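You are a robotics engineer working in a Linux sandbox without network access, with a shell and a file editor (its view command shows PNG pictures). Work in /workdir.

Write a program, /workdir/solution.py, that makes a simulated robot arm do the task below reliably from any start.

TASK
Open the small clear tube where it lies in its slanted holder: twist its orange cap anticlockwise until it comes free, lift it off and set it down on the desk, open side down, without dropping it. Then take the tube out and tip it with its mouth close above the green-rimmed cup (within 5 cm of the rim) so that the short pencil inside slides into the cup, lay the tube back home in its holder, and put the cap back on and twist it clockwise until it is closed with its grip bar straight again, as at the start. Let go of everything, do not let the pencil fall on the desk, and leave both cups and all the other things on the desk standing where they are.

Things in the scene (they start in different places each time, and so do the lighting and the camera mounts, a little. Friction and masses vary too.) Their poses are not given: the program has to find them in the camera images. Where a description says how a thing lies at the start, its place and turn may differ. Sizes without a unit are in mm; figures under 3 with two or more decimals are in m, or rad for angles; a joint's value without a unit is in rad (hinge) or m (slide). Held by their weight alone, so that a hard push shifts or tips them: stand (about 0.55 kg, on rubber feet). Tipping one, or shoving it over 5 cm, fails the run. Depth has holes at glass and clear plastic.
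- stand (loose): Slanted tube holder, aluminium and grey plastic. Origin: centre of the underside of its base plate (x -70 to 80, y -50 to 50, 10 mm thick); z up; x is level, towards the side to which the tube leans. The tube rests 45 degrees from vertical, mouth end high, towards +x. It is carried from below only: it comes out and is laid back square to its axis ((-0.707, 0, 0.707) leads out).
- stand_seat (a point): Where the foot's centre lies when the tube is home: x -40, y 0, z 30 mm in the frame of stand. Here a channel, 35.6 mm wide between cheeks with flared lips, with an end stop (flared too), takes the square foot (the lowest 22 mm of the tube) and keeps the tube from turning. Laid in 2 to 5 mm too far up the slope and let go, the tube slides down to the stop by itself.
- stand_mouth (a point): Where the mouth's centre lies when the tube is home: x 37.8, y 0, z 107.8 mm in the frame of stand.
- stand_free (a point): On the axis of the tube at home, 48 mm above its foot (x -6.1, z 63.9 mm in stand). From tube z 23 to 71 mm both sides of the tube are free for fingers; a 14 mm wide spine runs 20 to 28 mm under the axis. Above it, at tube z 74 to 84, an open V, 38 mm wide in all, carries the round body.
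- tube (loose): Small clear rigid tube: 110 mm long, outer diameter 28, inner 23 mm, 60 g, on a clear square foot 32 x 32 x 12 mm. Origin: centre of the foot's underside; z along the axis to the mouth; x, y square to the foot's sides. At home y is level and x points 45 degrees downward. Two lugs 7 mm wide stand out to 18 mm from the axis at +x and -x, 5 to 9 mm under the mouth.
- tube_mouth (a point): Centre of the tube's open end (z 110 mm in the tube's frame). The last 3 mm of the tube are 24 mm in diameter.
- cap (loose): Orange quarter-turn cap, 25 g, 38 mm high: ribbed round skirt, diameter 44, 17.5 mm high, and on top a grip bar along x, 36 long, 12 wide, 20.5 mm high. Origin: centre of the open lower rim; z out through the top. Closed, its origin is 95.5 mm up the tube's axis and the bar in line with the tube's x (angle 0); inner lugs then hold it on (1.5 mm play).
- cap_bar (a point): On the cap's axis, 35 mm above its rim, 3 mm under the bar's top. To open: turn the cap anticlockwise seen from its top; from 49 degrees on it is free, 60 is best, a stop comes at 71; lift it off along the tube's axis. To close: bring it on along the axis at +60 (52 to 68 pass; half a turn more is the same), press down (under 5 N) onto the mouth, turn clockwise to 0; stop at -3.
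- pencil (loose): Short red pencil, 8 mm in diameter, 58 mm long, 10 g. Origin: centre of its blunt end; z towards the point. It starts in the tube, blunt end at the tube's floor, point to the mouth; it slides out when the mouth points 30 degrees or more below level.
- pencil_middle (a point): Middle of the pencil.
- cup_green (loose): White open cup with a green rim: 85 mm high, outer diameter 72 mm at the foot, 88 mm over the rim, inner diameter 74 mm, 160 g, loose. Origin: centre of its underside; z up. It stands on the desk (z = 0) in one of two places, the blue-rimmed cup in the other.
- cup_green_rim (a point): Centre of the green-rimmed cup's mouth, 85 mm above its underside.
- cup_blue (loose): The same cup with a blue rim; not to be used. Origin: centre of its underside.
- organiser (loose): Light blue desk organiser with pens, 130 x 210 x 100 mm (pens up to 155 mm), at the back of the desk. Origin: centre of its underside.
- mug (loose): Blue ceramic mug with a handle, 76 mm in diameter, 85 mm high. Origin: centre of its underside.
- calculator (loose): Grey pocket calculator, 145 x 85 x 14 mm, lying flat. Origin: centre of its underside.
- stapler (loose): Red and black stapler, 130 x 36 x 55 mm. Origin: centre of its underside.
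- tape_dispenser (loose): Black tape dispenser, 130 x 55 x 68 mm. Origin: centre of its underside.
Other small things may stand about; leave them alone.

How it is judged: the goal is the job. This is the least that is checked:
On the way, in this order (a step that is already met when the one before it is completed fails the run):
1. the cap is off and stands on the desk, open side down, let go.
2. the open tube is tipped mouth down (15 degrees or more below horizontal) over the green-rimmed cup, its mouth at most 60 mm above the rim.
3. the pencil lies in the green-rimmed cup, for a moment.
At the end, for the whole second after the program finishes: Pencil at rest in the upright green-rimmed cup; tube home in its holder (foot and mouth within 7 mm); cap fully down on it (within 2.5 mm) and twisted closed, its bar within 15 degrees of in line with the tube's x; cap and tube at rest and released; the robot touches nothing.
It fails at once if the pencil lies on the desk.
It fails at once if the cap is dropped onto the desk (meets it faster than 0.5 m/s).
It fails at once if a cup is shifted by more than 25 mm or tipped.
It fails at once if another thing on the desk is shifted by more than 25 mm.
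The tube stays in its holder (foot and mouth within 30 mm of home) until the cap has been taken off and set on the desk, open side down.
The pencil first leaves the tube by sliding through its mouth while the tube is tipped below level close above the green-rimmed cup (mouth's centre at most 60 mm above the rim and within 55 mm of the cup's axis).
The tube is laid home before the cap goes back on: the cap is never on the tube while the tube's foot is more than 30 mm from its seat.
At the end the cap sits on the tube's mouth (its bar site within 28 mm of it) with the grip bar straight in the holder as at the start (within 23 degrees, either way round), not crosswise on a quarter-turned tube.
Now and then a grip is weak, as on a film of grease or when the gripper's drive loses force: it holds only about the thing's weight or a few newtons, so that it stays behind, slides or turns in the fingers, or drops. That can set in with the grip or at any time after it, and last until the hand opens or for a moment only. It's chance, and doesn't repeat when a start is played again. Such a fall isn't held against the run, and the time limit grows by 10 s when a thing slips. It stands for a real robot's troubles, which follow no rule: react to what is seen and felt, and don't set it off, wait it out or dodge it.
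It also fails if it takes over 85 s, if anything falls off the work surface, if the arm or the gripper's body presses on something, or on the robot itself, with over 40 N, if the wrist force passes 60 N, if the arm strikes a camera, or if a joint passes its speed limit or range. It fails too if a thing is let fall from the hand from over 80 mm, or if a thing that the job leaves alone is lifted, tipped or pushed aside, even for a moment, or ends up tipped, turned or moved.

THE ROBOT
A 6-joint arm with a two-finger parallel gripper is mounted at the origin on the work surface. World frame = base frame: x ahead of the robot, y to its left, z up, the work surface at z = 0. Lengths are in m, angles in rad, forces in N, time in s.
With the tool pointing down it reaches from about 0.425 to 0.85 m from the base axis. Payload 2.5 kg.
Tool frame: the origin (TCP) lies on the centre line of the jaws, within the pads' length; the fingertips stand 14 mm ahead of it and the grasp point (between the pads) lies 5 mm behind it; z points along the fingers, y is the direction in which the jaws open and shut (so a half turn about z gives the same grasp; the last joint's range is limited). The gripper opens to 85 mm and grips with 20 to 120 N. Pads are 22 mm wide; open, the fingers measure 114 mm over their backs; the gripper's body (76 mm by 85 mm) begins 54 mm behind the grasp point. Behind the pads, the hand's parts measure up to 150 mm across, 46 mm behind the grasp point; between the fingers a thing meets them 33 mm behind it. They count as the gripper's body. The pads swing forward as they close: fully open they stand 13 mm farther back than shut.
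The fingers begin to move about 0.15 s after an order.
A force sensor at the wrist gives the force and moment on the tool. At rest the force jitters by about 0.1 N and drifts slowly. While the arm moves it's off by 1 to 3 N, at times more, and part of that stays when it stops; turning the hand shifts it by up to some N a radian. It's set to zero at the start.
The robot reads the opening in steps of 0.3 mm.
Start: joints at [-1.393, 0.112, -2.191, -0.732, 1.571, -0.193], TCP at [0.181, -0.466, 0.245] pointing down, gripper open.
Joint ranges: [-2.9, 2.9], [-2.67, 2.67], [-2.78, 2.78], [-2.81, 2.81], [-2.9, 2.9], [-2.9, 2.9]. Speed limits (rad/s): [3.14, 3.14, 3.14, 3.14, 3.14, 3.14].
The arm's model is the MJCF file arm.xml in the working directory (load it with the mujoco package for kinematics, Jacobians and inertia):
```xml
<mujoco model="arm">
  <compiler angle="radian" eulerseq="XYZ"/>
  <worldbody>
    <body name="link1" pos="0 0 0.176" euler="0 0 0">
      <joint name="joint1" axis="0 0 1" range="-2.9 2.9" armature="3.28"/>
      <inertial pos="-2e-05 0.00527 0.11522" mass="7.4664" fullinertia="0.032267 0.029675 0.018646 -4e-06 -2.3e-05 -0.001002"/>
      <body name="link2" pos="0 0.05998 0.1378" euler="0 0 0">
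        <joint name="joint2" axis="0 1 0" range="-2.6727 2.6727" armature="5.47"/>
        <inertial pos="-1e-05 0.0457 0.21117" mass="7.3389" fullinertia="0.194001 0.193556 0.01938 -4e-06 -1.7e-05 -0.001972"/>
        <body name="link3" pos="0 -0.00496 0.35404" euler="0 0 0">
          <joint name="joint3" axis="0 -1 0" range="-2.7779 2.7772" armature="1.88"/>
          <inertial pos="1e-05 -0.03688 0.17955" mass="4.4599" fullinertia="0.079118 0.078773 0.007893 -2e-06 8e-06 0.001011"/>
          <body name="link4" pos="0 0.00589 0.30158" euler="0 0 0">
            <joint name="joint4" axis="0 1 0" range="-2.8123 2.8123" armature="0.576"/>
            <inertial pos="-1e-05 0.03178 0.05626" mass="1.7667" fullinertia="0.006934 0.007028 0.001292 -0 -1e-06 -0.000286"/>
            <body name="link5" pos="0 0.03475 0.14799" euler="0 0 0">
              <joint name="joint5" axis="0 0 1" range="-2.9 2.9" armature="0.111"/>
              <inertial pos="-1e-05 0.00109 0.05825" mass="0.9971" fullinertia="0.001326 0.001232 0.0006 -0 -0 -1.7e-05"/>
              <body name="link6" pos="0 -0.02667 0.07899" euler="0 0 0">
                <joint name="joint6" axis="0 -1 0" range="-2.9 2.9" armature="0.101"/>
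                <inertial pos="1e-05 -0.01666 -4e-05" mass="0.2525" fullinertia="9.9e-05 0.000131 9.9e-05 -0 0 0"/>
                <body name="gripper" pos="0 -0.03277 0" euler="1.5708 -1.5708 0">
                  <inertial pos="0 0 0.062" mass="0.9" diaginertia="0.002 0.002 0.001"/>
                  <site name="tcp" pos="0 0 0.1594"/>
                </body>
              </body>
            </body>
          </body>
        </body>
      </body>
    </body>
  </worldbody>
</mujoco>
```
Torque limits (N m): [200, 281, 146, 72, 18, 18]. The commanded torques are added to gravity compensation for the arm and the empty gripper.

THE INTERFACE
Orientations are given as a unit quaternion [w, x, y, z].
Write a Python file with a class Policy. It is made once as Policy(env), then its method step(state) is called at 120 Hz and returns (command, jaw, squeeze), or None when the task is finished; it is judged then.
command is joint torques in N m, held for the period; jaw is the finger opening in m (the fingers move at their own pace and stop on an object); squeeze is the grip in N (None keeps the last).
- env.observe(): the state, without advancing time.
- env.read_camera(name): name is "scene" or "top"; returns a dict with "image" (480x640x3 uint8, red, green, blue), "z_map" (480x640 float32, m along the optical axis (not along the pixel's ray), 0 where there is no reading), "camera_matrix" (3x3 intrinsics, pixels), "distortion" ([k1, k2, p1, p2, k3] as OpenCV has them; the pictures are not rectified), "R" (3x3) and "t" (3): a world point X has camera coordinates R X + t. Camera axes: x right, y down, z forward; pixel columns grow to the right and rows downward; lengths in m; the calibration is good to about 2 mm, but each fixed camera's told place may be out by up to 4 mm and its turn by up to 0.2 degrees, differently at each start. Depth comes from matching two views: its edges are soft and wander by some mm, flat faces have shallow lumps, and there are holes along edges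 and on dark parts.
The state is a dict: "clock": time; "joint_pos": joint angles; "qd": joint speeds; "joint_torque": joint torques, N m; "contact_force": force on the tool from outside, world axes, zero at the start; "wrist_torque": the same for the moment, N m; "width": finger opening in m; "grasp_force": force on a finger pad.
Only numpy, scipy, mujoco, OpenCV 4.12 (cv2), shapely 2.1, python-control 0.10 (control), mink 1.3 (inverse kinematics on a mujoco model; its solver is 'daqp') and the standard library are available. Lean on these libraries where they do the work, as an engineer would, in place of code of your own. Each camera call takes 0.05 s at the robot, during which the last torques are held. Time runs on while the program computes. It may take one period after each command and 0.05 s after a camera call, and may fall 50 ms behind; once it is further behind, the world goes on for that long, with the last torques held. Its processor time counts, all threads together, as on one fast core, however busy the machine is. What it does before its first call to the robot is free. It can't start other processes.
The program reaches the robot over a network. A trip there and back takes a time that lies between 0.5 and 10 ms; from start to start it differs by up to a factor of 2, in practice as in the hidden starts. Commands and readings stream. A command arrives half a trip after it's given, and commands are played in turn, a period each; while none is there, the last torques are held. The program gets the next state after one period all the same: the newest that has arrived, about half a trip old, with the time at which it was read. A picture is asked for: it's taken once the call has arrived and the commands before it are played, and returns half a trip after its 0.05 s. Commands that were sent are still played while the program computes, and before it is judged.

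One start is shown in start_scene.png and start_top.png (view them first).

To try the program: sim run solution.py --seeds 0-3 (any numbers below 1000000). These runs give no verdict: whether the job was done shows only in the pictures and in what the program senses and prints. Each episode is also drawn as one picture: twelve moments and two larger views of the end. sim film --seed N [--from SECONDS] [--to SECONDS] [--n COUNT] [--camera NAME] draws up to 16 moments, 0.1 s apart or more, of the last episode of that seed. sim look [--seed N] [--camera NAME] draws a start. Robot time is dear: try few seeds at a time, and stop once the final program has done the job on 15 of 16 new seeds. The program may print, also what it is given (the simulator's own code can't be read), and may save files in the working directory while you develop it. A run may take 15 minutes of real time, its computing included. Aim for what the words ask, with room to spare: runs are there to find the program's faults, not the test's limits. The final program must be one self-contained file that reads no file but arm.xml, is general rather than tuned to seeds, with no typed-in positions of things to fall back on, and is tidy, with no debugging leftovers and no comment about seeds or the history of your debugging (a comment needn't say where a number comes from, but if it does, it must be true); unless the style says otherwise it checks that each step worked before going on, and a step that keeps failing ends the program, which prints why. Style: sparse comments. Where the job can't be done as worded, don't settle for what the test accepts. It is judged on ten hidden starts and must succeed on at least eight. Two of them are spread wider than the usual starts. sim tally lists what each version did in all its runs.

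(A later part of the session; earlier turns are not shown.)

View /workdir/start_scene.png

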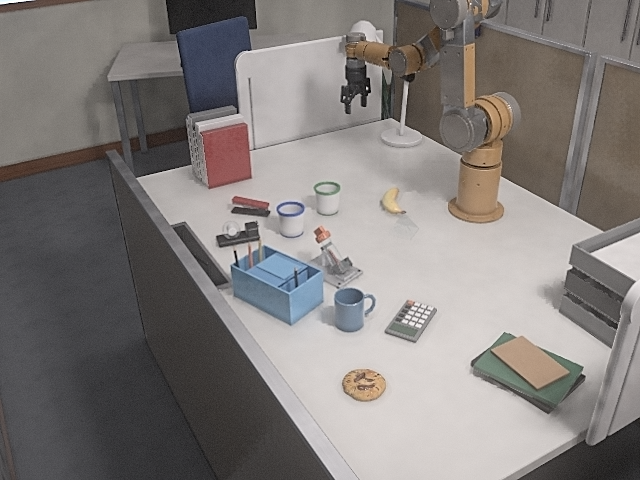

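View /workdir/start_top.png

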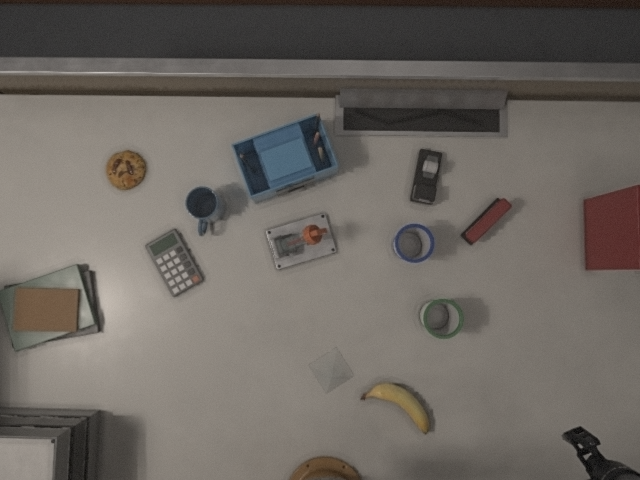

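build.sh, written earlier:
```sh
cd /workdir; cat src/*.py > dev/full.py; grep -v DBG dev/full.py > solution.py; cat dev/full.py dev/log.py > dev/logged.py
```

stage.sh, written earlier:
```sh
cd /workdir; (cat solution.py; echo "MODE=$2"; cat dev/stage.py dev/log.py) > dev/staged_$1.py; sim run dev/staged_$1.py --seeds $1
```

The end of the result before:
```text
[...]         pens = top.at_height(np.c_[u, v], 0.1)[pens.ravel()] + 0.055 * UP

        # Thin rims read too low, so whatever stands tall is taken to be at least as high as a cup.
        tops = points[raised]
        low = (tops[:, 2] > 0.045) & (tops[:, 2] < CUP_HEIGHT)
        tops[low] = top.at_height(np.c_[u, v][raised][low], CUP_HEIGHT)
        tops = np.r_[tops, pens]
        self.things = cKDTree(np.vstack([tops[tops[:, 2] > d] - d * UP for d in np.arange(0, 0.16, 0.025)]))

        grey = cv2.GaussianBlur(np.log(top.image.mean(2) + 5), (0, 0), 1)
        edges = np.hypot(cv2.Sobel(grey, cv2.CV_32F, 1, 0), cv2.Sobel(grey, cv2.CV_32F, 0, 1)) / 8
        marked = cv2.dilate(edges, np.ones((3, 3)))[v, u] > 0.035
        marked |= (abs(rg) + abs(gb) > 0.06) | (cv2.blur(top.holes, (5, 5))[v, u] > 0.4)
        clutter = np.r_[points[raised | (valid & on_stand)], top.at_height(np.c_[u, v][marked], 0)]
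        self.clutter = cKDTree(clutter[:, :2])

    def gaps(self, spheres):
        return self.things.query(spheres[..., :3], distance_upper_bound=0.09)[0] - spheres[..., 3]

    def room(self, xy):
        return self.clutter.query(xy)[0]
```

```bash
cd /workdir && python - <<'E'
import sys;sys.path.insert(0,'dev');from ed import edit
edit('c_arm.py',("joint4, (out, side, link) =","joint4, (_, side, link) ="))
edit('b_vision.py',("""    line, left, right = (top.sample(top.colours[0], apply(tube, grid([0.006], [y], np.arange(0.022, 0.066, 0.003)))).mean()
                         for y in (0, -0.009, 0.009))
""","""    along = np.arange(0.022, 0.066, 0.003)
    line, left, right = (top.sample(top.colours[0], apply(tube, grid([0.006], [y], along))).mean()
                         for y in (0, -0.009, 0.009))
"""))
edit('e_task.py',
("""                options += [(self.rate_grip(bar_grip(p, self.flip), places), (bar_grip(p, self.flip), stop)) for p in LEANS]
""","""                grips = (bar_grip(pitch, self.flip) for pitch in LEANS)
                options += [(self.rate_grip(grip, places), (grip, stop)) for grip in grips]
"""),
("""                    poses.append(shift(*spot, 0.022) @ turn("z", yaw) @ turn("y", 235 * DEG) @ turn("z", np.pi * (np.cos(yaw) > 0)))
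""","""                    next_pick = turn("z", yaw) @ turn("y", 235 * DEG) @ turn("z", np.pi * (np.cos(yaw) > 0))
                    poses.append(shift(*spot, 0.022) @ next_pick)
"""),
("""                    options.append((min(gap, 0.015) - 0.002 * abs(self.arm.ik(poses[0]) - self.arm.ik(pick)).max(), cap))
""","""                    effort = abs(self.arm.ik(poses[0]) - self.arm.ik(pick)).max()
                    options.append((min(gap, 0.015) - 0.002 * effort, cap))
"""),
("""        if (distance > 0.003 * slack or angle > 4 * DEG * slack) and outline.against(tube) > outline.against(pose) + 11 * slack:
""","""        moved = distance > 0.003 * slack or angle > 4 * DEG * slack
        if moved and outline.against(tube) > outline.against(pose) + 11 * slack:
"""),
("""        pose, score = outline.fit(cap, "xzY")
""","""        pose = outline.fit(cap, "xzY")[0]
"""),
("{score-outline.score(cap):.0f}","{outline.score(pose)-outline.score(cap):.0f}"),
("""        pose, score = max((outline.fit(g, "xzY", 80) for g in (tube, max(guesses, key=outline.score))),
                          key=lambda result: result[1])
""","""        fits = [outline.fit(guess, "xzY", 80) for guess in (tube, max(guesses, key=outline.score))]
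        pose = max(fits, key=lambda fit: fit[1])[0]
"""),
("{score-outline.score(tube):.0f}","{outline.score(pose)-outline.score(tube):.0f}"),
)
E
sh build.sh; python -m pyflakes solution.py; awk 'length>120{print FILENAME":"FNR": "length}' solution.py; grep -n -i "dbg\|seed\|open(\|print" solution.py
python - <<'E'
import re
s=open('/workdir/solution.py').read()
for n in set(re.findall(r'def (\w+)',s))|set(re.findall(r'^([A-Z_]{3,})\b',s,re.M))|set(re.findall(r'self\.(\w+) =',s)):
    if len(re.findall(r'\b'+n+r'\b',s))<2: print('unused',n)
E
cat build.sh; cat dev/stage.sh; sim tally | tail -30
```

```text
440:        seeds = top.at_height([centre for _, centre in patches], CUP_HEIGHT)
441:        centres = (seeds[:, None] + grid(steps, steps, [0])).reshape(-1, 3)
631:        print(f"{self.state['clock']:5.1f} s  {text}")
cd /workdir; cat src/*.py > dev/full.py; grep -v DBG dev/full.py > solution.py; cat dev/full.py dev/log.py > dev/logged.py
cd /workdir; (cat dev/full.py; echo "MODE=$2"; cat dev/stage.py dev/log.py) > dev/staged_$1.py; sim run dev/staged_$1.py --seeds $1
versions 1-6: 17 runs
version 7, dev/logged.py: 4 runs, on seeds 2-5; peak wrist force 6 N, highest fall 47 mm, largest shift of a thing to be left alone 0 mm
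version 8, dev/logged.py: 2 runs, on seeds 5,119; peak wrist force 5 N, highest fall 31 mm, largest shift of a thing to be left alone 0 mm
version 9, dev/logged.py: 1 runs, on seeds 119; peak wrist force 2 N, highest fall 0 mm, largest shift of a thing to be left alone 0 mm
version 10, dev/staged_7.py: 1 runs, on seeds 7; peak wrist force 4 N, highest fall 37 mm, largest shift of a thing to be left alone 0 mm
version 11, dev/staged_3.py: 1 runs, on seeds 3; peak wrist force 26 N, highest fall 0 mm, largest shift of a thing to be left alone 0 mm
version 12, dev/logged.py: 1 runs, on seeds 119; peak wrist force 2 N, highest fall 0 mm, largest shift of a thing to be left alone 0 mm
version 13, dev/staged_3.py: 1 runs, on seeds 3; peak wrist force 4 N, highest fall 0 mm, largest shift of a thing to be left alone 0 mm
version 14, dev/staged_8.py: 1 runs, on seeds 8; peak wrist force 5 N, highest fall 32 mm, largest shift of a thing to be left alone 0 mm
version 15, dev/logged.py: 1 runs, on seeds 119; peak wrist force 7 N, highest fall 36 mm, largest shift of a thing to be left alone 0 mm
version 16, dev/staged_6.py: 1 runs, on seeds 6; peak wrist force 4 N, highest fall 1 mm, largest shift of a thing to be left alone 0 mm
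version 17, dev/staged_8.py: 1 runs, on seeds 8; peak wrist force 6 N, highest fall 35 mm, largest shift of a thing to be left alone 0 mm
version 18, dev/logged.py: 8 runs, on seeds 200-207; peak wrist force 5 N, highest fall 55 mm, largest shift of a thing to be left alone 0 mm
The program as it stands hasn't run.
```

```bash
cd /workdir && sed -i 's/seeds = top.at_height/rough = top.at_height/; s/(seeds\[:, None\] + grid/(rough[:, None] + grid/' src/b_vision.py && sh build.sh && sim run dev/logged.py --seeds 10,14,24,115 2>&1 | cut -c1-170
```

```text
seed 10: ran (37.82 s)
  peaks (forces smoothed over 0.04 s; joint_speed as a share of its limit): {'wrist_N': 3.66, 'joint_speed': 0.67}
  printed:
      0.0 s  holder at [0.561 0.013], -124 degrees; green cup at [ 0.675 -0.077]
    log 561_12
      5.2 s  DBG touch 0.5 -0.6 pitch 0.00 0.00 0.028
      7.3 s  DBG held cap 0.9 5.3 [0.43 0.59] 4 5
      9.7 s  DBG cap down -0.2
     13.2 s  DBG cap 1.7 5.9 [0.75 0.  ] 4
     13.2 s  DBG tube 0.9 1.4 [0.91 0.44] 12
     13.2 s  the cap stands on the desk
     15.2 s  DBG tube side -0.4
     16.5 s  DBG held tube 2.6 0.3 [0.78 0.32] 7 1
     18.1 s  DBG held tube 2.0 1.2 [0.   0.52] 9 5
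     23.4 s  DBG held tube 1.8 5.6 [0.76 0.32] 5 -0
     25.4 s  DBG tube short 0.5
     26.4 s  DBG tube 1.8 1.0 [0.91 0.43] 6
     26.6 s  DBG pencil 0.0379 -0.0015 cup 0.080 False
     26.6 s  the pencil is in the cup and the tube is home
     31.9 s  DBG held cap 1.1 8.6 [0.44 0.59] 7 8
     33.7 s  DBG cap on 0.1
     36.2 s  DBG cap 1.7 1.4 [0.63 0.62] 6
     36.2 s  the cap is closed
seed 14: ran (36.48 s, 0.08 s of it while the program computed)
  peaks (forces smoothed over 0.04 s; joint_speed as a share of its limit): {'wrist_N': 3.66, 'joint_speed': 0.73}
  printed:
      0.0 s  holder at [0.635 0.205], -76 degrees; green cup at [ 0.495 -0.213]
    log 634_204
      5.8 s  DBG touch 4.5 1.6 pitch 0.00 0.00 0.028
      7.9 s  DBG held cap 1.3 2.2 [0.45 0.33] 5 5
     10.2 s  DBG cap down -0.5
     12.6 s  DBG cap 1.2 1.6 [0.77 0.66] 5
     12.6 s  DBG tube 0.3 0.4 [0.89 0.66] 1
     12.6 s  the cap stands on the desk
     14.6 s  DBG tube side -0.4
     15.9 s  DBG held tube 1.1 1.0 [0.79 0.66] 7 2
     18.0 s  DBG held tube 4.2 2.2 [0.23 0.63] 5 4
     23.1 s  DBG held tube 0.6 1.0 [0.79 0.67] 4 1
     25.2 s  DBG tube short 0.6
     26.2 s  DBG tube 0.3 0.6 [0.89 0.67] 3
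     26.4 s  DBG pencil 0.0443 -0.0019 cup 0.098 False
     26.4 s  the pencil is in the cup and the tube is home
     30.6 s  DBG held cap 1.1 0.3 [0.44 0.33] 6 6
     32.4 s  DBG cap on 0.3
     34.9 s  DBG cap 0.2 2.5 [0.57 0.68] 2
     34.9 s  the cap is closed
seed 24: ran (37.18 s, 0.1 s of it while the program computed)
  peaks (forces smoothed over 0.04 s; joint_speed as a share of its limit): {'wrist_N': 5.49, 'joint_speed': 0.68}
  printed:
      0.0 s  holder at [0.442 0.032], -119 degrees; green cup at [ 0.642 -0.097]
    log 442_31
      4.6 s  DBG touch 2.6 5.3 pitch -0.14 0.00 0.028
      7.5 s  DBG held cap 1.5 0.8 [0.48 0.61] 5 5
      9.9 s  DBG cap down 0.2
     12.5 s  DBG cap 1.2 0.3 [0.77 0.68] 4
     12.5 s  DBG tube 2.9 0.4 [0.9  0.42] 8
     12.5 s  the cap stands on the desk
     14.6 s  DBG tube side 0.0
     15.8 s  DBG held tube 1.5 0.7 [0.76 0.35] 2 0
     17.6 s  DBG held tube 2.2 0.0 [0.   0.57] 10 3
     22.8 s  DBG held tube 1.7 0.5 [0.77 0.36] 4 2
     24.9 s  DBG tube short 0.4
     25.9 s  DBG tube 1.0 0.7 [0.89 0.45] 8
     26.1 s  DBG pencil 0.0612 -0.0015 cup 0.133 False
     26.1 s  the pencil is in the cup and the tube is home
     30.2 s  DBG held cap 2.1 1.6 [0.5  0.63] 11 11
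     32.0 s  DBG cap on 0.9
     35.6 s  DBG cap 1.4 4.1 [0.63 0.65] 3
     35.6 s  the cap is closed
seed 115: ran (36.2 s, 0.1 s of it while the program computed)
  peaks (forces smoothed over 0.04 s; joint_speed as a share of its limit): {'wrist_N': 4.0, 'joint_speed': 0.73}
  printed:
      0.0 s  holder at [0.586 0.201], -68 degrees; green cup at [ 0.698 -0.07 ]
    log 586_200
      6.0 s  DBG touch 1.4 -1.2 pitch 0.00 0.00 0.028
      8.1 s  DBG held cap 1.6 2.8 [0.47 0.47] 5 6
     10.7 s  DBG cap down -0.3
     13.0 s  DBG cap 0.9 1.7 [0.77 0.68] 3
     13.0 s  DBG tube 0.7 0.3 [0.89 0.73] 3
     13.0 s  the cap stands on the desk
     15.0 s  DBG tube side -0.5
     16.3 s  DBG held tube 0.6 0.9 [0.79 0.65] 4 -0
     17.8 s  DBG held tube 1.0 0.1 [0.31 0.55] 5 3
     22.7 s  DBG held tube 0.8 0.5 [0.78 0.62] 6 0
     24.8 s  DBG tube short 0.5
     25.8 s  DBG tube 0.6 0.5 [0.9  0.73] 4
     26.0 s  DBG pencil 0.0512 -0.0016 cup 0.110 False
     26.0 s  the pencil is in the cup and the tube is home
     30.4 s  DBG held cap 0.8 0.7 [0.47 0.46] 3 4
     32.1 s  DBG cap on 0.3
     34.6 s  DBG cap 0.6 2.5 [0.59 0.72] 2
     34.6 s  the cap is closed
seed 10 drawn, picture: /workdir/pics/film_44_10.png
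seed 14 drawn, picture: /workdir/pics/film_44_14.png
seed 24 drawn, picture: /workdir/pics/film_44_24.png
seed 115 drawn, picture: /workdir/pics/film_44_115.png
4 run
```

```bash
cd /workdir && python dev/scan.py 561_12 634_204 442_31 586_200; sh dev/stage.sh 9 "('tube',200,90,90,0.003)" 2>&1 | cut -c1-150 | head -5 >/dev/null; cat dev/stage.py
```

View /workdir/pics/film_44_24.png

```text
561_12 knocks [(np.float64(34.62), np.float64(0.09), np.float64(0.0))] open-finger touches [] weak []
634_204 knocks [] open-finger touches [] weak []
442_31 knocks [(np.float64(4.34), np.float64(0.08), np.float64(0.04))] open-finger touches [] weak []
586_200 knocks [] open-finger touches [] weak []


_Real = Policy
class Policy(_Real):
    """dev only: puts the tube or the cap down badly, then leaves it to the recovery"""
    staged = False
    def pour(self, grip):
        if self.staged or MODE[0] != 'tube': return (yield from super().pour(grip))
        self.staged = True
        _, yaw, tilt, roll, h = MODE
        for spot in self.bare_spots((self.home[:3, 3] + self.cup) / 2):
            t = shift(*spot) @ turn('z', yaw * DEG) @ turn('y', tilt * DEG) @ turn('z', roll * DEG) @ inv(TUBE_MIDDLE)
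            t = shift(z=h) @ resting(t, TUBE_PARTS)
            if self.gap([t @ grip], 0.06, self.load) > 0.015: break
        yield from self.travel(t @ grip)
        self.say(f'STAGE drop tube {t[:3,3].round(3)} {t[:3,2].round(2)}')
        self.jaw = 0.05; yield from self.wait(0.5); self.jaw = 0; yield from self.wait(0.4)
        self.check_load()
    def put_cap_on(self):
        if self.staged or MODE[0] != 'cap': return (yield from super().put_cap_on())
        self.staged = True
        yield from self.set_cap_down(self.cap_grip)
        yield from self.line(shift(z=0.045) @ self.hand)
        _, rel, amount = MODE
        mid = shift(*apply(self.cap, [0, 0, 0.009])); best = None
        for k in (0, np.pi):
          az = heading(self.cap[:, 0]) + rel * DEG + k
          for flip in (0, np.pi):
            pick = mid @ shift(z=0.006) @ turn('z', az) @ turn('y', np.pi - 50 * DEG) @ turn('z', flip) @ shift(z=-0.005)
            grip = inv(self.cap) @ pick
            cap = resting(mid @ turn('z', az) @ turn('y', amount * DEG) @ turn('z', -az) @ inv(mid) @ self.cap, CAP_PARTS)
            g = self.gap([pick, pick @ shift(z=-.05), cap @ grip, cap @ grip @ shift(z=-.05)], SKIRT_JAW, ignore=['cap'])
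            if best is None or g > best[0]: best = g, pick, grip, cap
        g, pick, grip, cap = best; self.say(f'STAGE gap {g}')
        self.jaw = SKIRT_JAW
        yield from self.travel(pick @ shift(z=-.05)); yield from self.approach(pick); yield from self.grip(SKIRT_WIDTH)
        self.take('cap', grip, CAP_SPHERES)
        yield from self.line(shift(z=.04) @ pick); yield from self.travel(shift(z=.04) @ cap @ grip); yield from self.line(shift(z=.008) @ cap @ grip); yield from self.probe(-UP, .02)
        self.say(f'STAGE cap on side {cap[:3,3].round(3)} {cap[:3,2].round(2)}')
        raise Setback('staged')
    def empty_tube(self):
        if MODE[0] != 'cap': yield from super().empty_tube()
```

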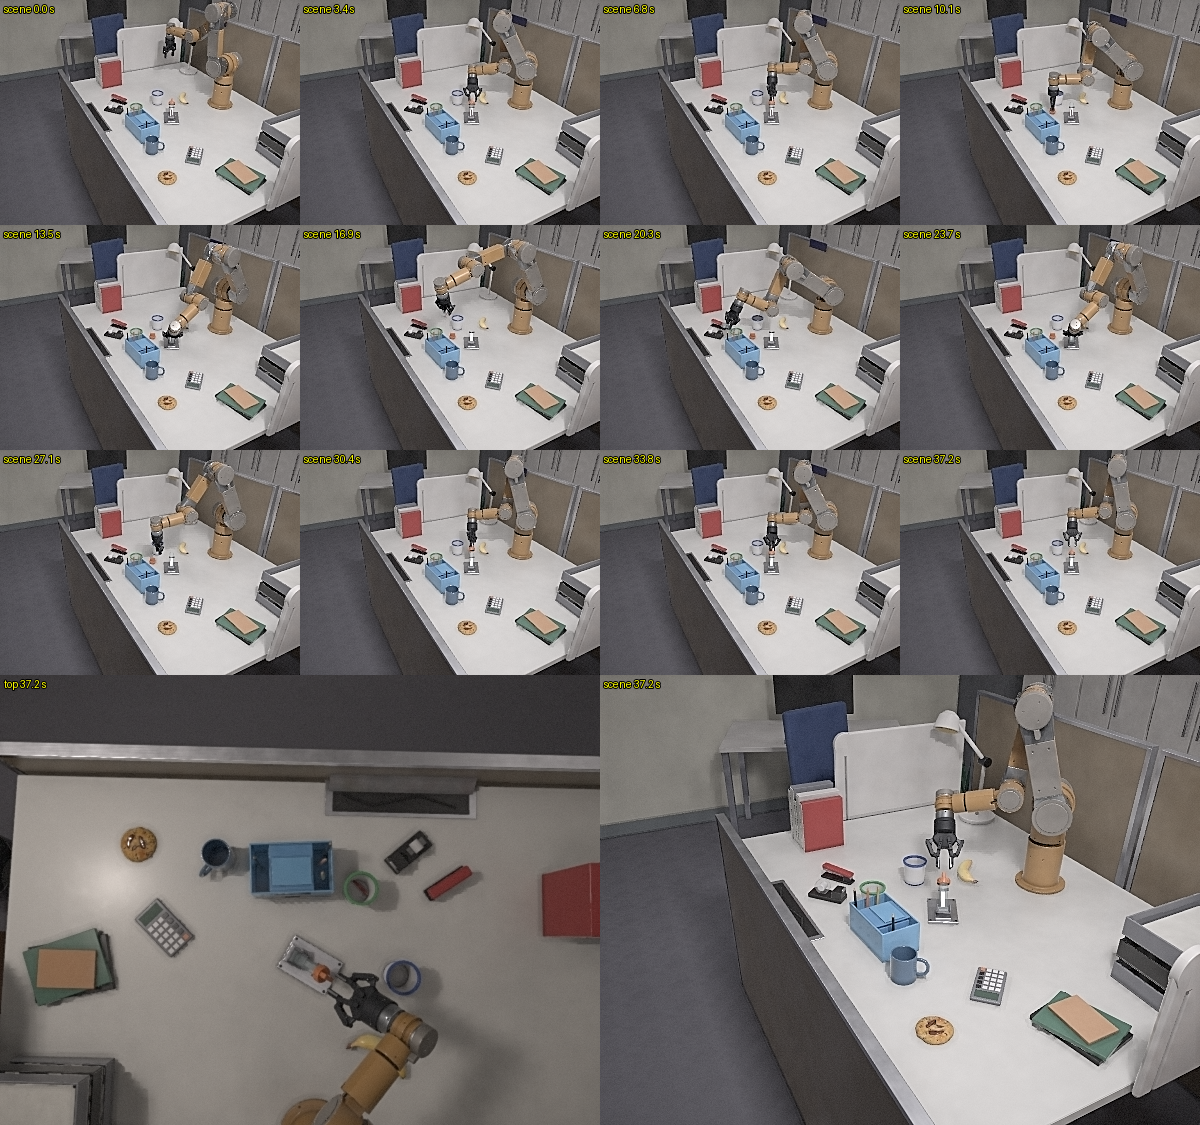

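```bash
cd /workdir && sim tally | tail -4; ls -t pics | head -3; ls -t data | head -3; cat dev/log.py; sim film --seed 9 --from 14 --n 16
```

```text
version 18, dev/logged.py: 8 runs, on seeds 200-207; peak wrist force 5 N, highest fall 55 mm, largest shift of a thing to be left alone 0 mm
version 19, dev/logged.py: 4 runs, on seeds 10,14,24,115; peak wrist force 6 N, highest fall 36 mm, largest shift of a thing to be left alone 0 mm
version 20, dev/staged_9.py: 1 runs, on seeds 9; peak wrist force 6 N, highest fall 0 mm, largest shift of a thing to be left alone 0 mm
The program as it stands hasn't run.
film_45_9.png
film_44_115.png
film_44_24.png
r_550_58.pkl
p
r_442_31.pkl


import pickle as _pk, os as _os
_Base = Policy
class _Env:
    def __init__(s, env, owner): s.env, s.o = env, owner
    def observe(s): return s.env.observe()
    def read_camera(s, n):
        f = s.env.read_camera(n); s.o._pic(n, f); return f
class Policy(_Base):
    def __init__(s, env):
        s._name = '/workdir/data/tmp_%s.pkl' % _os.urandom(4).hex(); s._f = open(s._name, 'wb'); s._n = False
        super().__init__(_Env(env, s))
    def _put(s, k, v):
        _pk.dump((k, v), s._f); s._f.flush()
    def _pic(s, n, f):
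        s._k = getattr(s, '_k', 0) + 1; fn = s._name.replace('data/tmp_', 'data/p/') + str(s._k)
        _pk.dump(f, open(fn, 'wb')); s._put('pic', (n, s.state, fn, {k: v.offset.copy() for k, v in s.cameras.items()}))
    def say(s, t):
        t = str(t)
        s._put('said', (s.state['clock'], t)); s._put('stand', getattr(s, 'stand', None)); super().say(t)
    def step(s, st):
        try: r = super().step(st)
        except Exception:
            import traceback; print(traceback.format_exc()); r = None
        if not s._n and hasattr(s, 'stand'):
            s._n = '%d_%d' % (s.stand[0, 3] * 1e3, s.stand[1, 3] * 1e3); print('log', s._n); _os.rename(s._name, '/workdir/data/r_%s.pkl' % s._n)
        if r is not None: s._put('log', dict(st, ref=s.arm.history[1] if s.arm.history else s.q, tau=r[0], jaw=r[1]))
        return r
picture: /workdir/pics/part_3_9.png
```

```bash
cd /workdir && python - <<'E'
import pickle
f=open('data/r_550_58.pkl','rb');t=0
try:
    while 1:
        k,v=pickle.load(f)
        if k=='said':print(round(v[0],1),v[1])
        if k=='log':t=v['clock']
except EOFError:print('end',t)
E
```

View /workdir/pics/film_45_9.png

```text
0.0 holder at [0.551 0.059], -102 degrees; green cup at [ 0.677 -0.142]
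4.9 DBG touch 3.4 -4.6 pitch 0.00 0.00 0.028
7.0 DBG held cap 1.9 8.5 [0.46 0.44] 9 10
9.5 DBG cap down -0.2
12.6 DBG cap 1.8 4.0 [0.74 0.41] 7
12.6 DBG tube 1.4 1.2 [0.89 0.56] 6
12.6 the cap stands on the desk
14.6 DBG tube side -0.8
15.9 giving up: a pose is beyond a joint's range
end 15.8667
```

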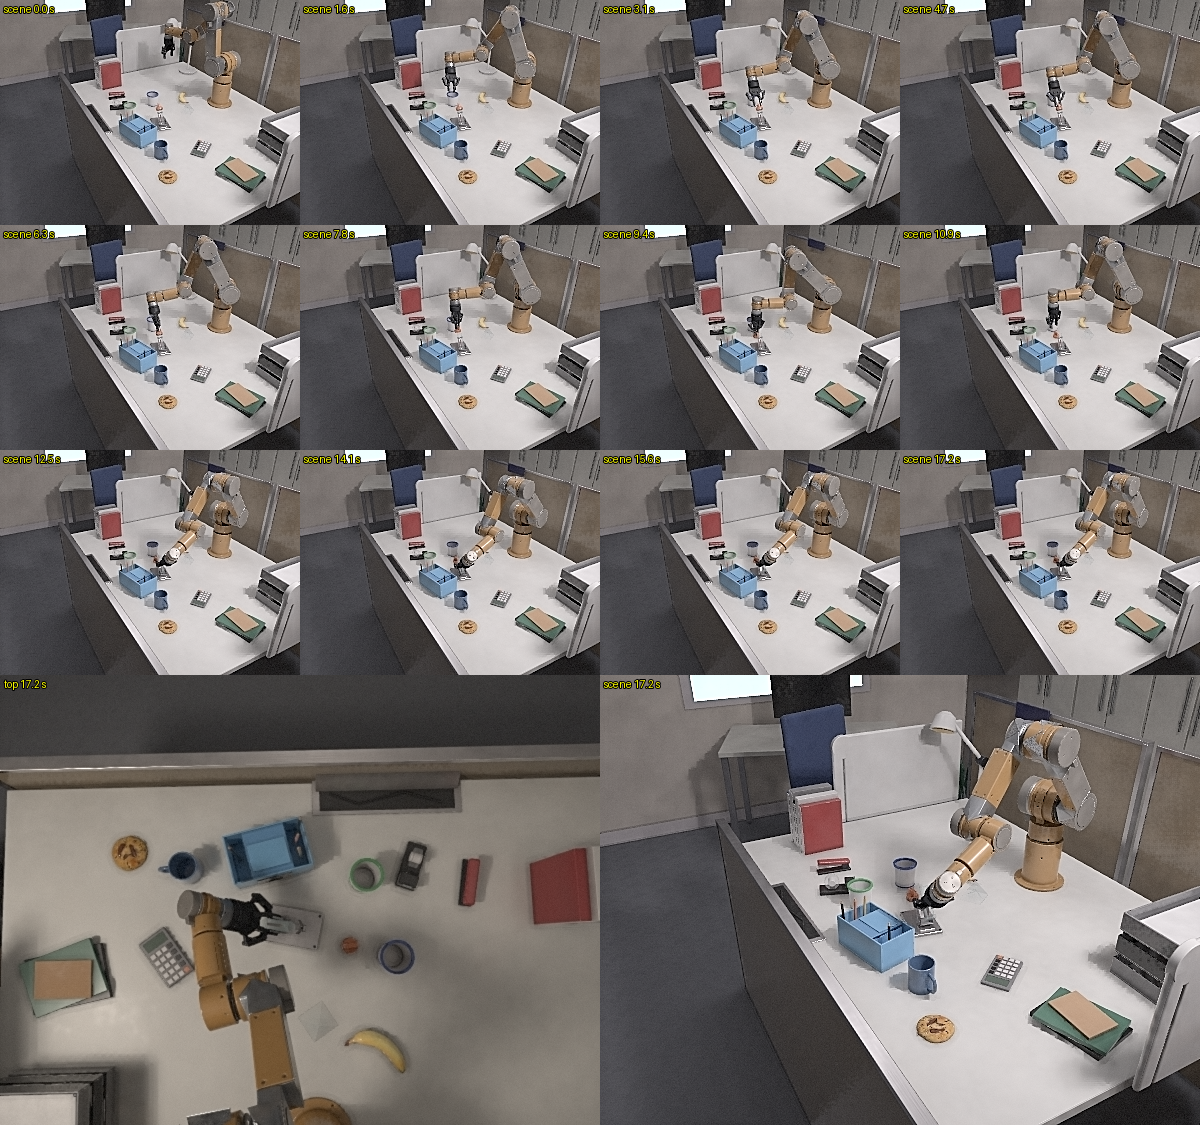

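```bash
cd /workdir && M=$(grep ^MODE dev/staged_8.py | cut -d= -f2); echo $M; sh dev/stage.sh 8 "$M" 2>&1 | cut -c1-150
```

```text
('tube',-150,88,55,0.035)
seed 8: ran (55.81 s, 0.28 s of it while the program computed)
  peaks (forces smoothed over 0.04 s; joint_speed as a share of its limit): {'wrist_N': 5.19, 'joint_speed': 0.73}
  printed:
      0.0 s  holder at [0.43  0.156], -79 degrees; green cup at [ 0.62  -0.121]
    log 429_156
      5.6 s  DBG touch -0.3 -0.5 pitch 0.00 0.00 0.028
      7.7 s  DBG held cap 1.0 1.0 [0.43 0.35] 3 3
     10.4 s  DBG cap down -0.2
     13.7 s  DBG cap 0.9 2.9 [0.73 0.67] 3
     13.7 s  DBG tube 0.8 0.8 [0.91 0.7 ] 6
     13.7 s  the cap stands on the desk
     15.7 s  DBG tube side -0.6
     18.0 s  STAGE drop tube [0.628 0.122 0.057] [-0.87 -0.5   0.03]
     18.9 s  the thing has slipped from the fingers
     20.0 s  DBG tube 15.8 40.9 [-0.87 -0.26] 362
     21.9 s  DBG tube 23.7 41.0 [-0.97 -0.21] 440
     21.9 s  DBG cap 1.2 4.0 [0.74 0.67] 4
     21.9 s  tube at [0.64  0.097 0.018] along [-0.89 -0.45 -0.03], cap at [ 0.445 -0.01   0.   ] along [0. 0. 1.]
     26.8 s  DBG held tube 0.9 2.3 [0.45 0.41] 3 2
     28.4 s  DBG held tube 1.5 0.9 [0.   0.65] 5 4
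     34.5 s  DBG held tube 2.3 0.8 [0.83 0.57] 17 6
     36.5 s  DBG tube short 2.3
     37.5 s  DBG tube 1.1 1.1 [0.91 0.76] 9
     37.7 s  DBG pencil 0.0571 -0.0015 cup 0.116 False
     37.7 s  the pencil is in the cup and the tube is home
     41.0 s  the tube lies a quarter turn off
     49.9 s  DBG held cap 0.7 1.8 [0.44 0.34] 3 3
     51.7 s  DBG cap on 0.3
     54.2 s  DBG cap 1.9 6.6 [0.61 0.65] 8
     54.2 s  the cap is closed
seed 8 drawn, picture: /workdir/pics/film_46_8.png
1 run
```

```bash
cd /workdir && python dev/scan.py 429_156; md5sum solution.py; sim run solution.py --seeds 300-303 2>&1 | cut -c1-150
```

```text
429_156 knocks [] open-finger touches [] weak []
b9654b6948f13d2b47f3e27a1e5e6cd7  solution.py
seed 300: ran (49.9 s)
  peaks (forces smoothed over 0.04 s; joint_speed as a share of its limit): {'wrist_N': 7.47, 'joint_speed': 0.65}
  printed:
      0.0 s  holder at [0.465 0.025], -129 degrees; green cup at [ 0.516 -0.22 ]
     19.6 s  the cap stands on the desk
     31.9 s  the pencil is in the cup and the tube is home
     48.3 s  the cap is closed
seed 301: ran (35.93 s)
  peaks (forces smoothed over 0.04 s; joint_speed as a share of its limit): {'wrist_N': 3.26, 'joint_speed': 0.73}
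  printed:
      0.0 s  holder at [0.523 0.179], -69 degrees; green cup at [ 0.513 -0.215]
     12.8 s  the cap stands on the desk
     25.8 s  the pencil is in the cup and the tube is home
     34.3 s  the cap is closed
seed 302: ran (37.43 s, 0.06 s of it while the program computed)
  peaks (forces smoothed over 0.04 s; joint_speed as a share of its limit): {'wrist_N': 3.29, 'joint_speed': 0.73}
  printed:
      0.0 s  holder at [0.481 0.218], -58 degrees; green cup at [ 0.471 -0.29 ]
      6.2 s  weak grip: gripping again
     13.6 s  the cap stands on the desk
     27.2 s  the pencil is in the cup and the tube is home
     35.8 s  the cap is closed
seed 303: ran (38.93 s, 0.07 s of it while the program computed)
  peaks (forces smoothed over 0.04 s; joint_speed as a share of its limit): {'wrist_N': 5.77, 'joint_speed': 0.61}
  printed:
      0.0 s  holder at [0.472 0.082], -116 degrees; green cup at [ 0.561 -0.172]
     15.1 s  the cap stands on the desk
     27.5 s  the pencil is in the cup and the tube is home
     37.3 s  the cap is closed
seed 300 drawn, picture: /workdir/pics/film_50_300.png
seed 301 drawn, picture: /workdir/pics/film_50_301.png
seed 302 drawn, picture: /workdir/pics/film_50_302.png
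seed 303 drawn, picture: /workdir/pics/film_50_303.png
4 run
```

View /workdir/pics/film_50_300.png

```bash
cd /workdir && sim run solution.py --seeds 304-307 2>&1 | cut -c1-150
```

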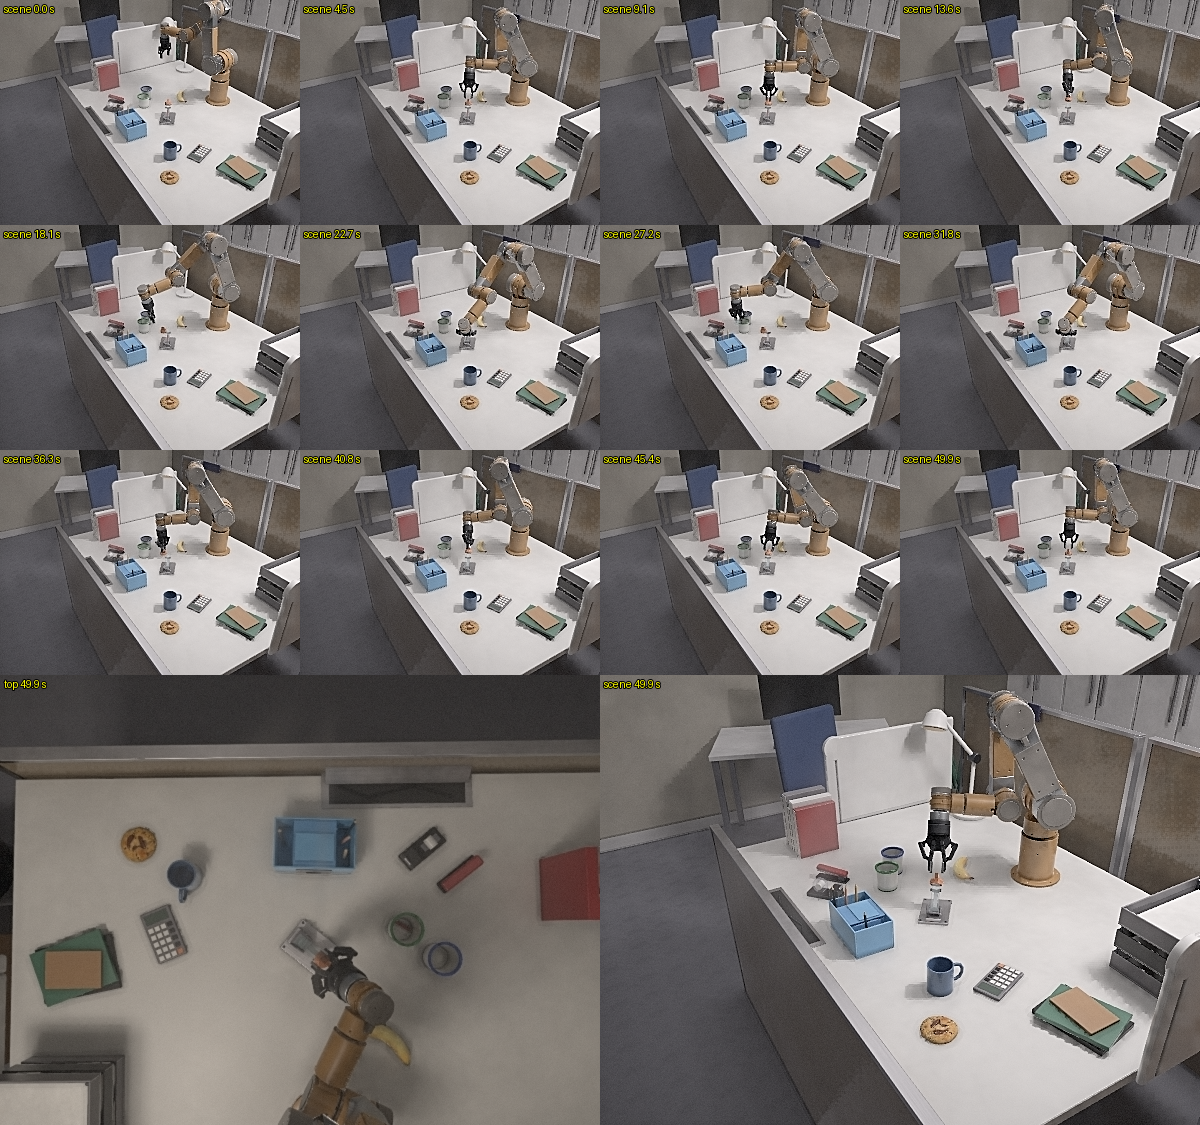

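```text
seed 304: ran (38.77 s)
  peaks (forces smoothed over 0.04 s; joint_speed as a share of its limit): {'wrist_N': 4.33, 'joint_speed': 0.61}
  printed:
      0.0 s  holder at [0.491 0.219], -84 degrees; green cup at [ 0.523 -0.326]
     13.3 s  the cap stands on the desk
     27.8 s  the pencil is in the cup and the tube is home
     37.1 s  the cap is closed
seed 305: ran (38.87 s, 0.23 s of it while the program computed)
  peaks (forces smoothed over 0.04 s; joint_speed as a share of its limit): {'wrist_N': 6.07, 'joint_speed': 0.73}
  printed:
      0.0 s  holder at [0.555 0.077], -102 degrees; green cup at [ 0.582 -0.223]
     12.9 s  the cap stands on the desk
     25.5 s  the pencil is in the cup and the tube is home
     34.4 s  weak grip: gripping again
     37.2 s  the cap is closed
seed 306: ran (35.59 s)
  peaks (forces smoothed over 0.04 s; joint_speed as a share of its limit): {'wrist_N': 11.59, 'joint_speed': 0.61}
  printed:
      0.0 s  holder at [0.559 0.038], -67 degrees; green cup at [ 0.648 -0.12 ]
      7.4 s  the cap has moved in the fingers by 3 mm and 4 degrees
      9.0 s  the cap is not held well enough to be carried
     13.7 s  the cap has moved in the fingers by 3 mm and 4 degrees
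     15.2 s  the cap is not held well enough to be carried
     19.9 s  the cap has moved in the fingers by 3 mm and 1 degrees
     21.5 s  the cap is not held well enough to be carried
     26.1 s  the cap has moved in the fingers by 3 mm and 3 degrees
     27.7 s  the cap is not held well enough to be carried
     32.4 s  the cap has moved in the fingers by 3 mm and 2 degrees
     34.0 s  the cap is not held well enough to be carried
     34.3 s  giving up: five tries, and still not so that the cap stands on the desk
seed 307: ran (34.73 s)
  peaks (forces smoothed over 0.04 s; joint_speed as a share of its limit): {'wrist_N': 5.45, 'joint_speed': 0.73}
  printed:
      0.0 s  holder at [0.456 0.188], -69 degrees; green cup at [ 0.529 -0.08 ]
     12.1 s  the cap stands on the desk
     24.6 s  the pencil is in the cup and the tube is home
     33.1 s  the cap is closed
seed 304 drawn, picture: /workdir/pics/film_54_304.png
seed 305 drawn, picture: /workdir/pics/film_54_305.png
seed 306 drawn, picture: /workdir/pics/film_54_306.png
seed 307 drawn, picture: /workdir/pics/film_54_307.png
4 run
```

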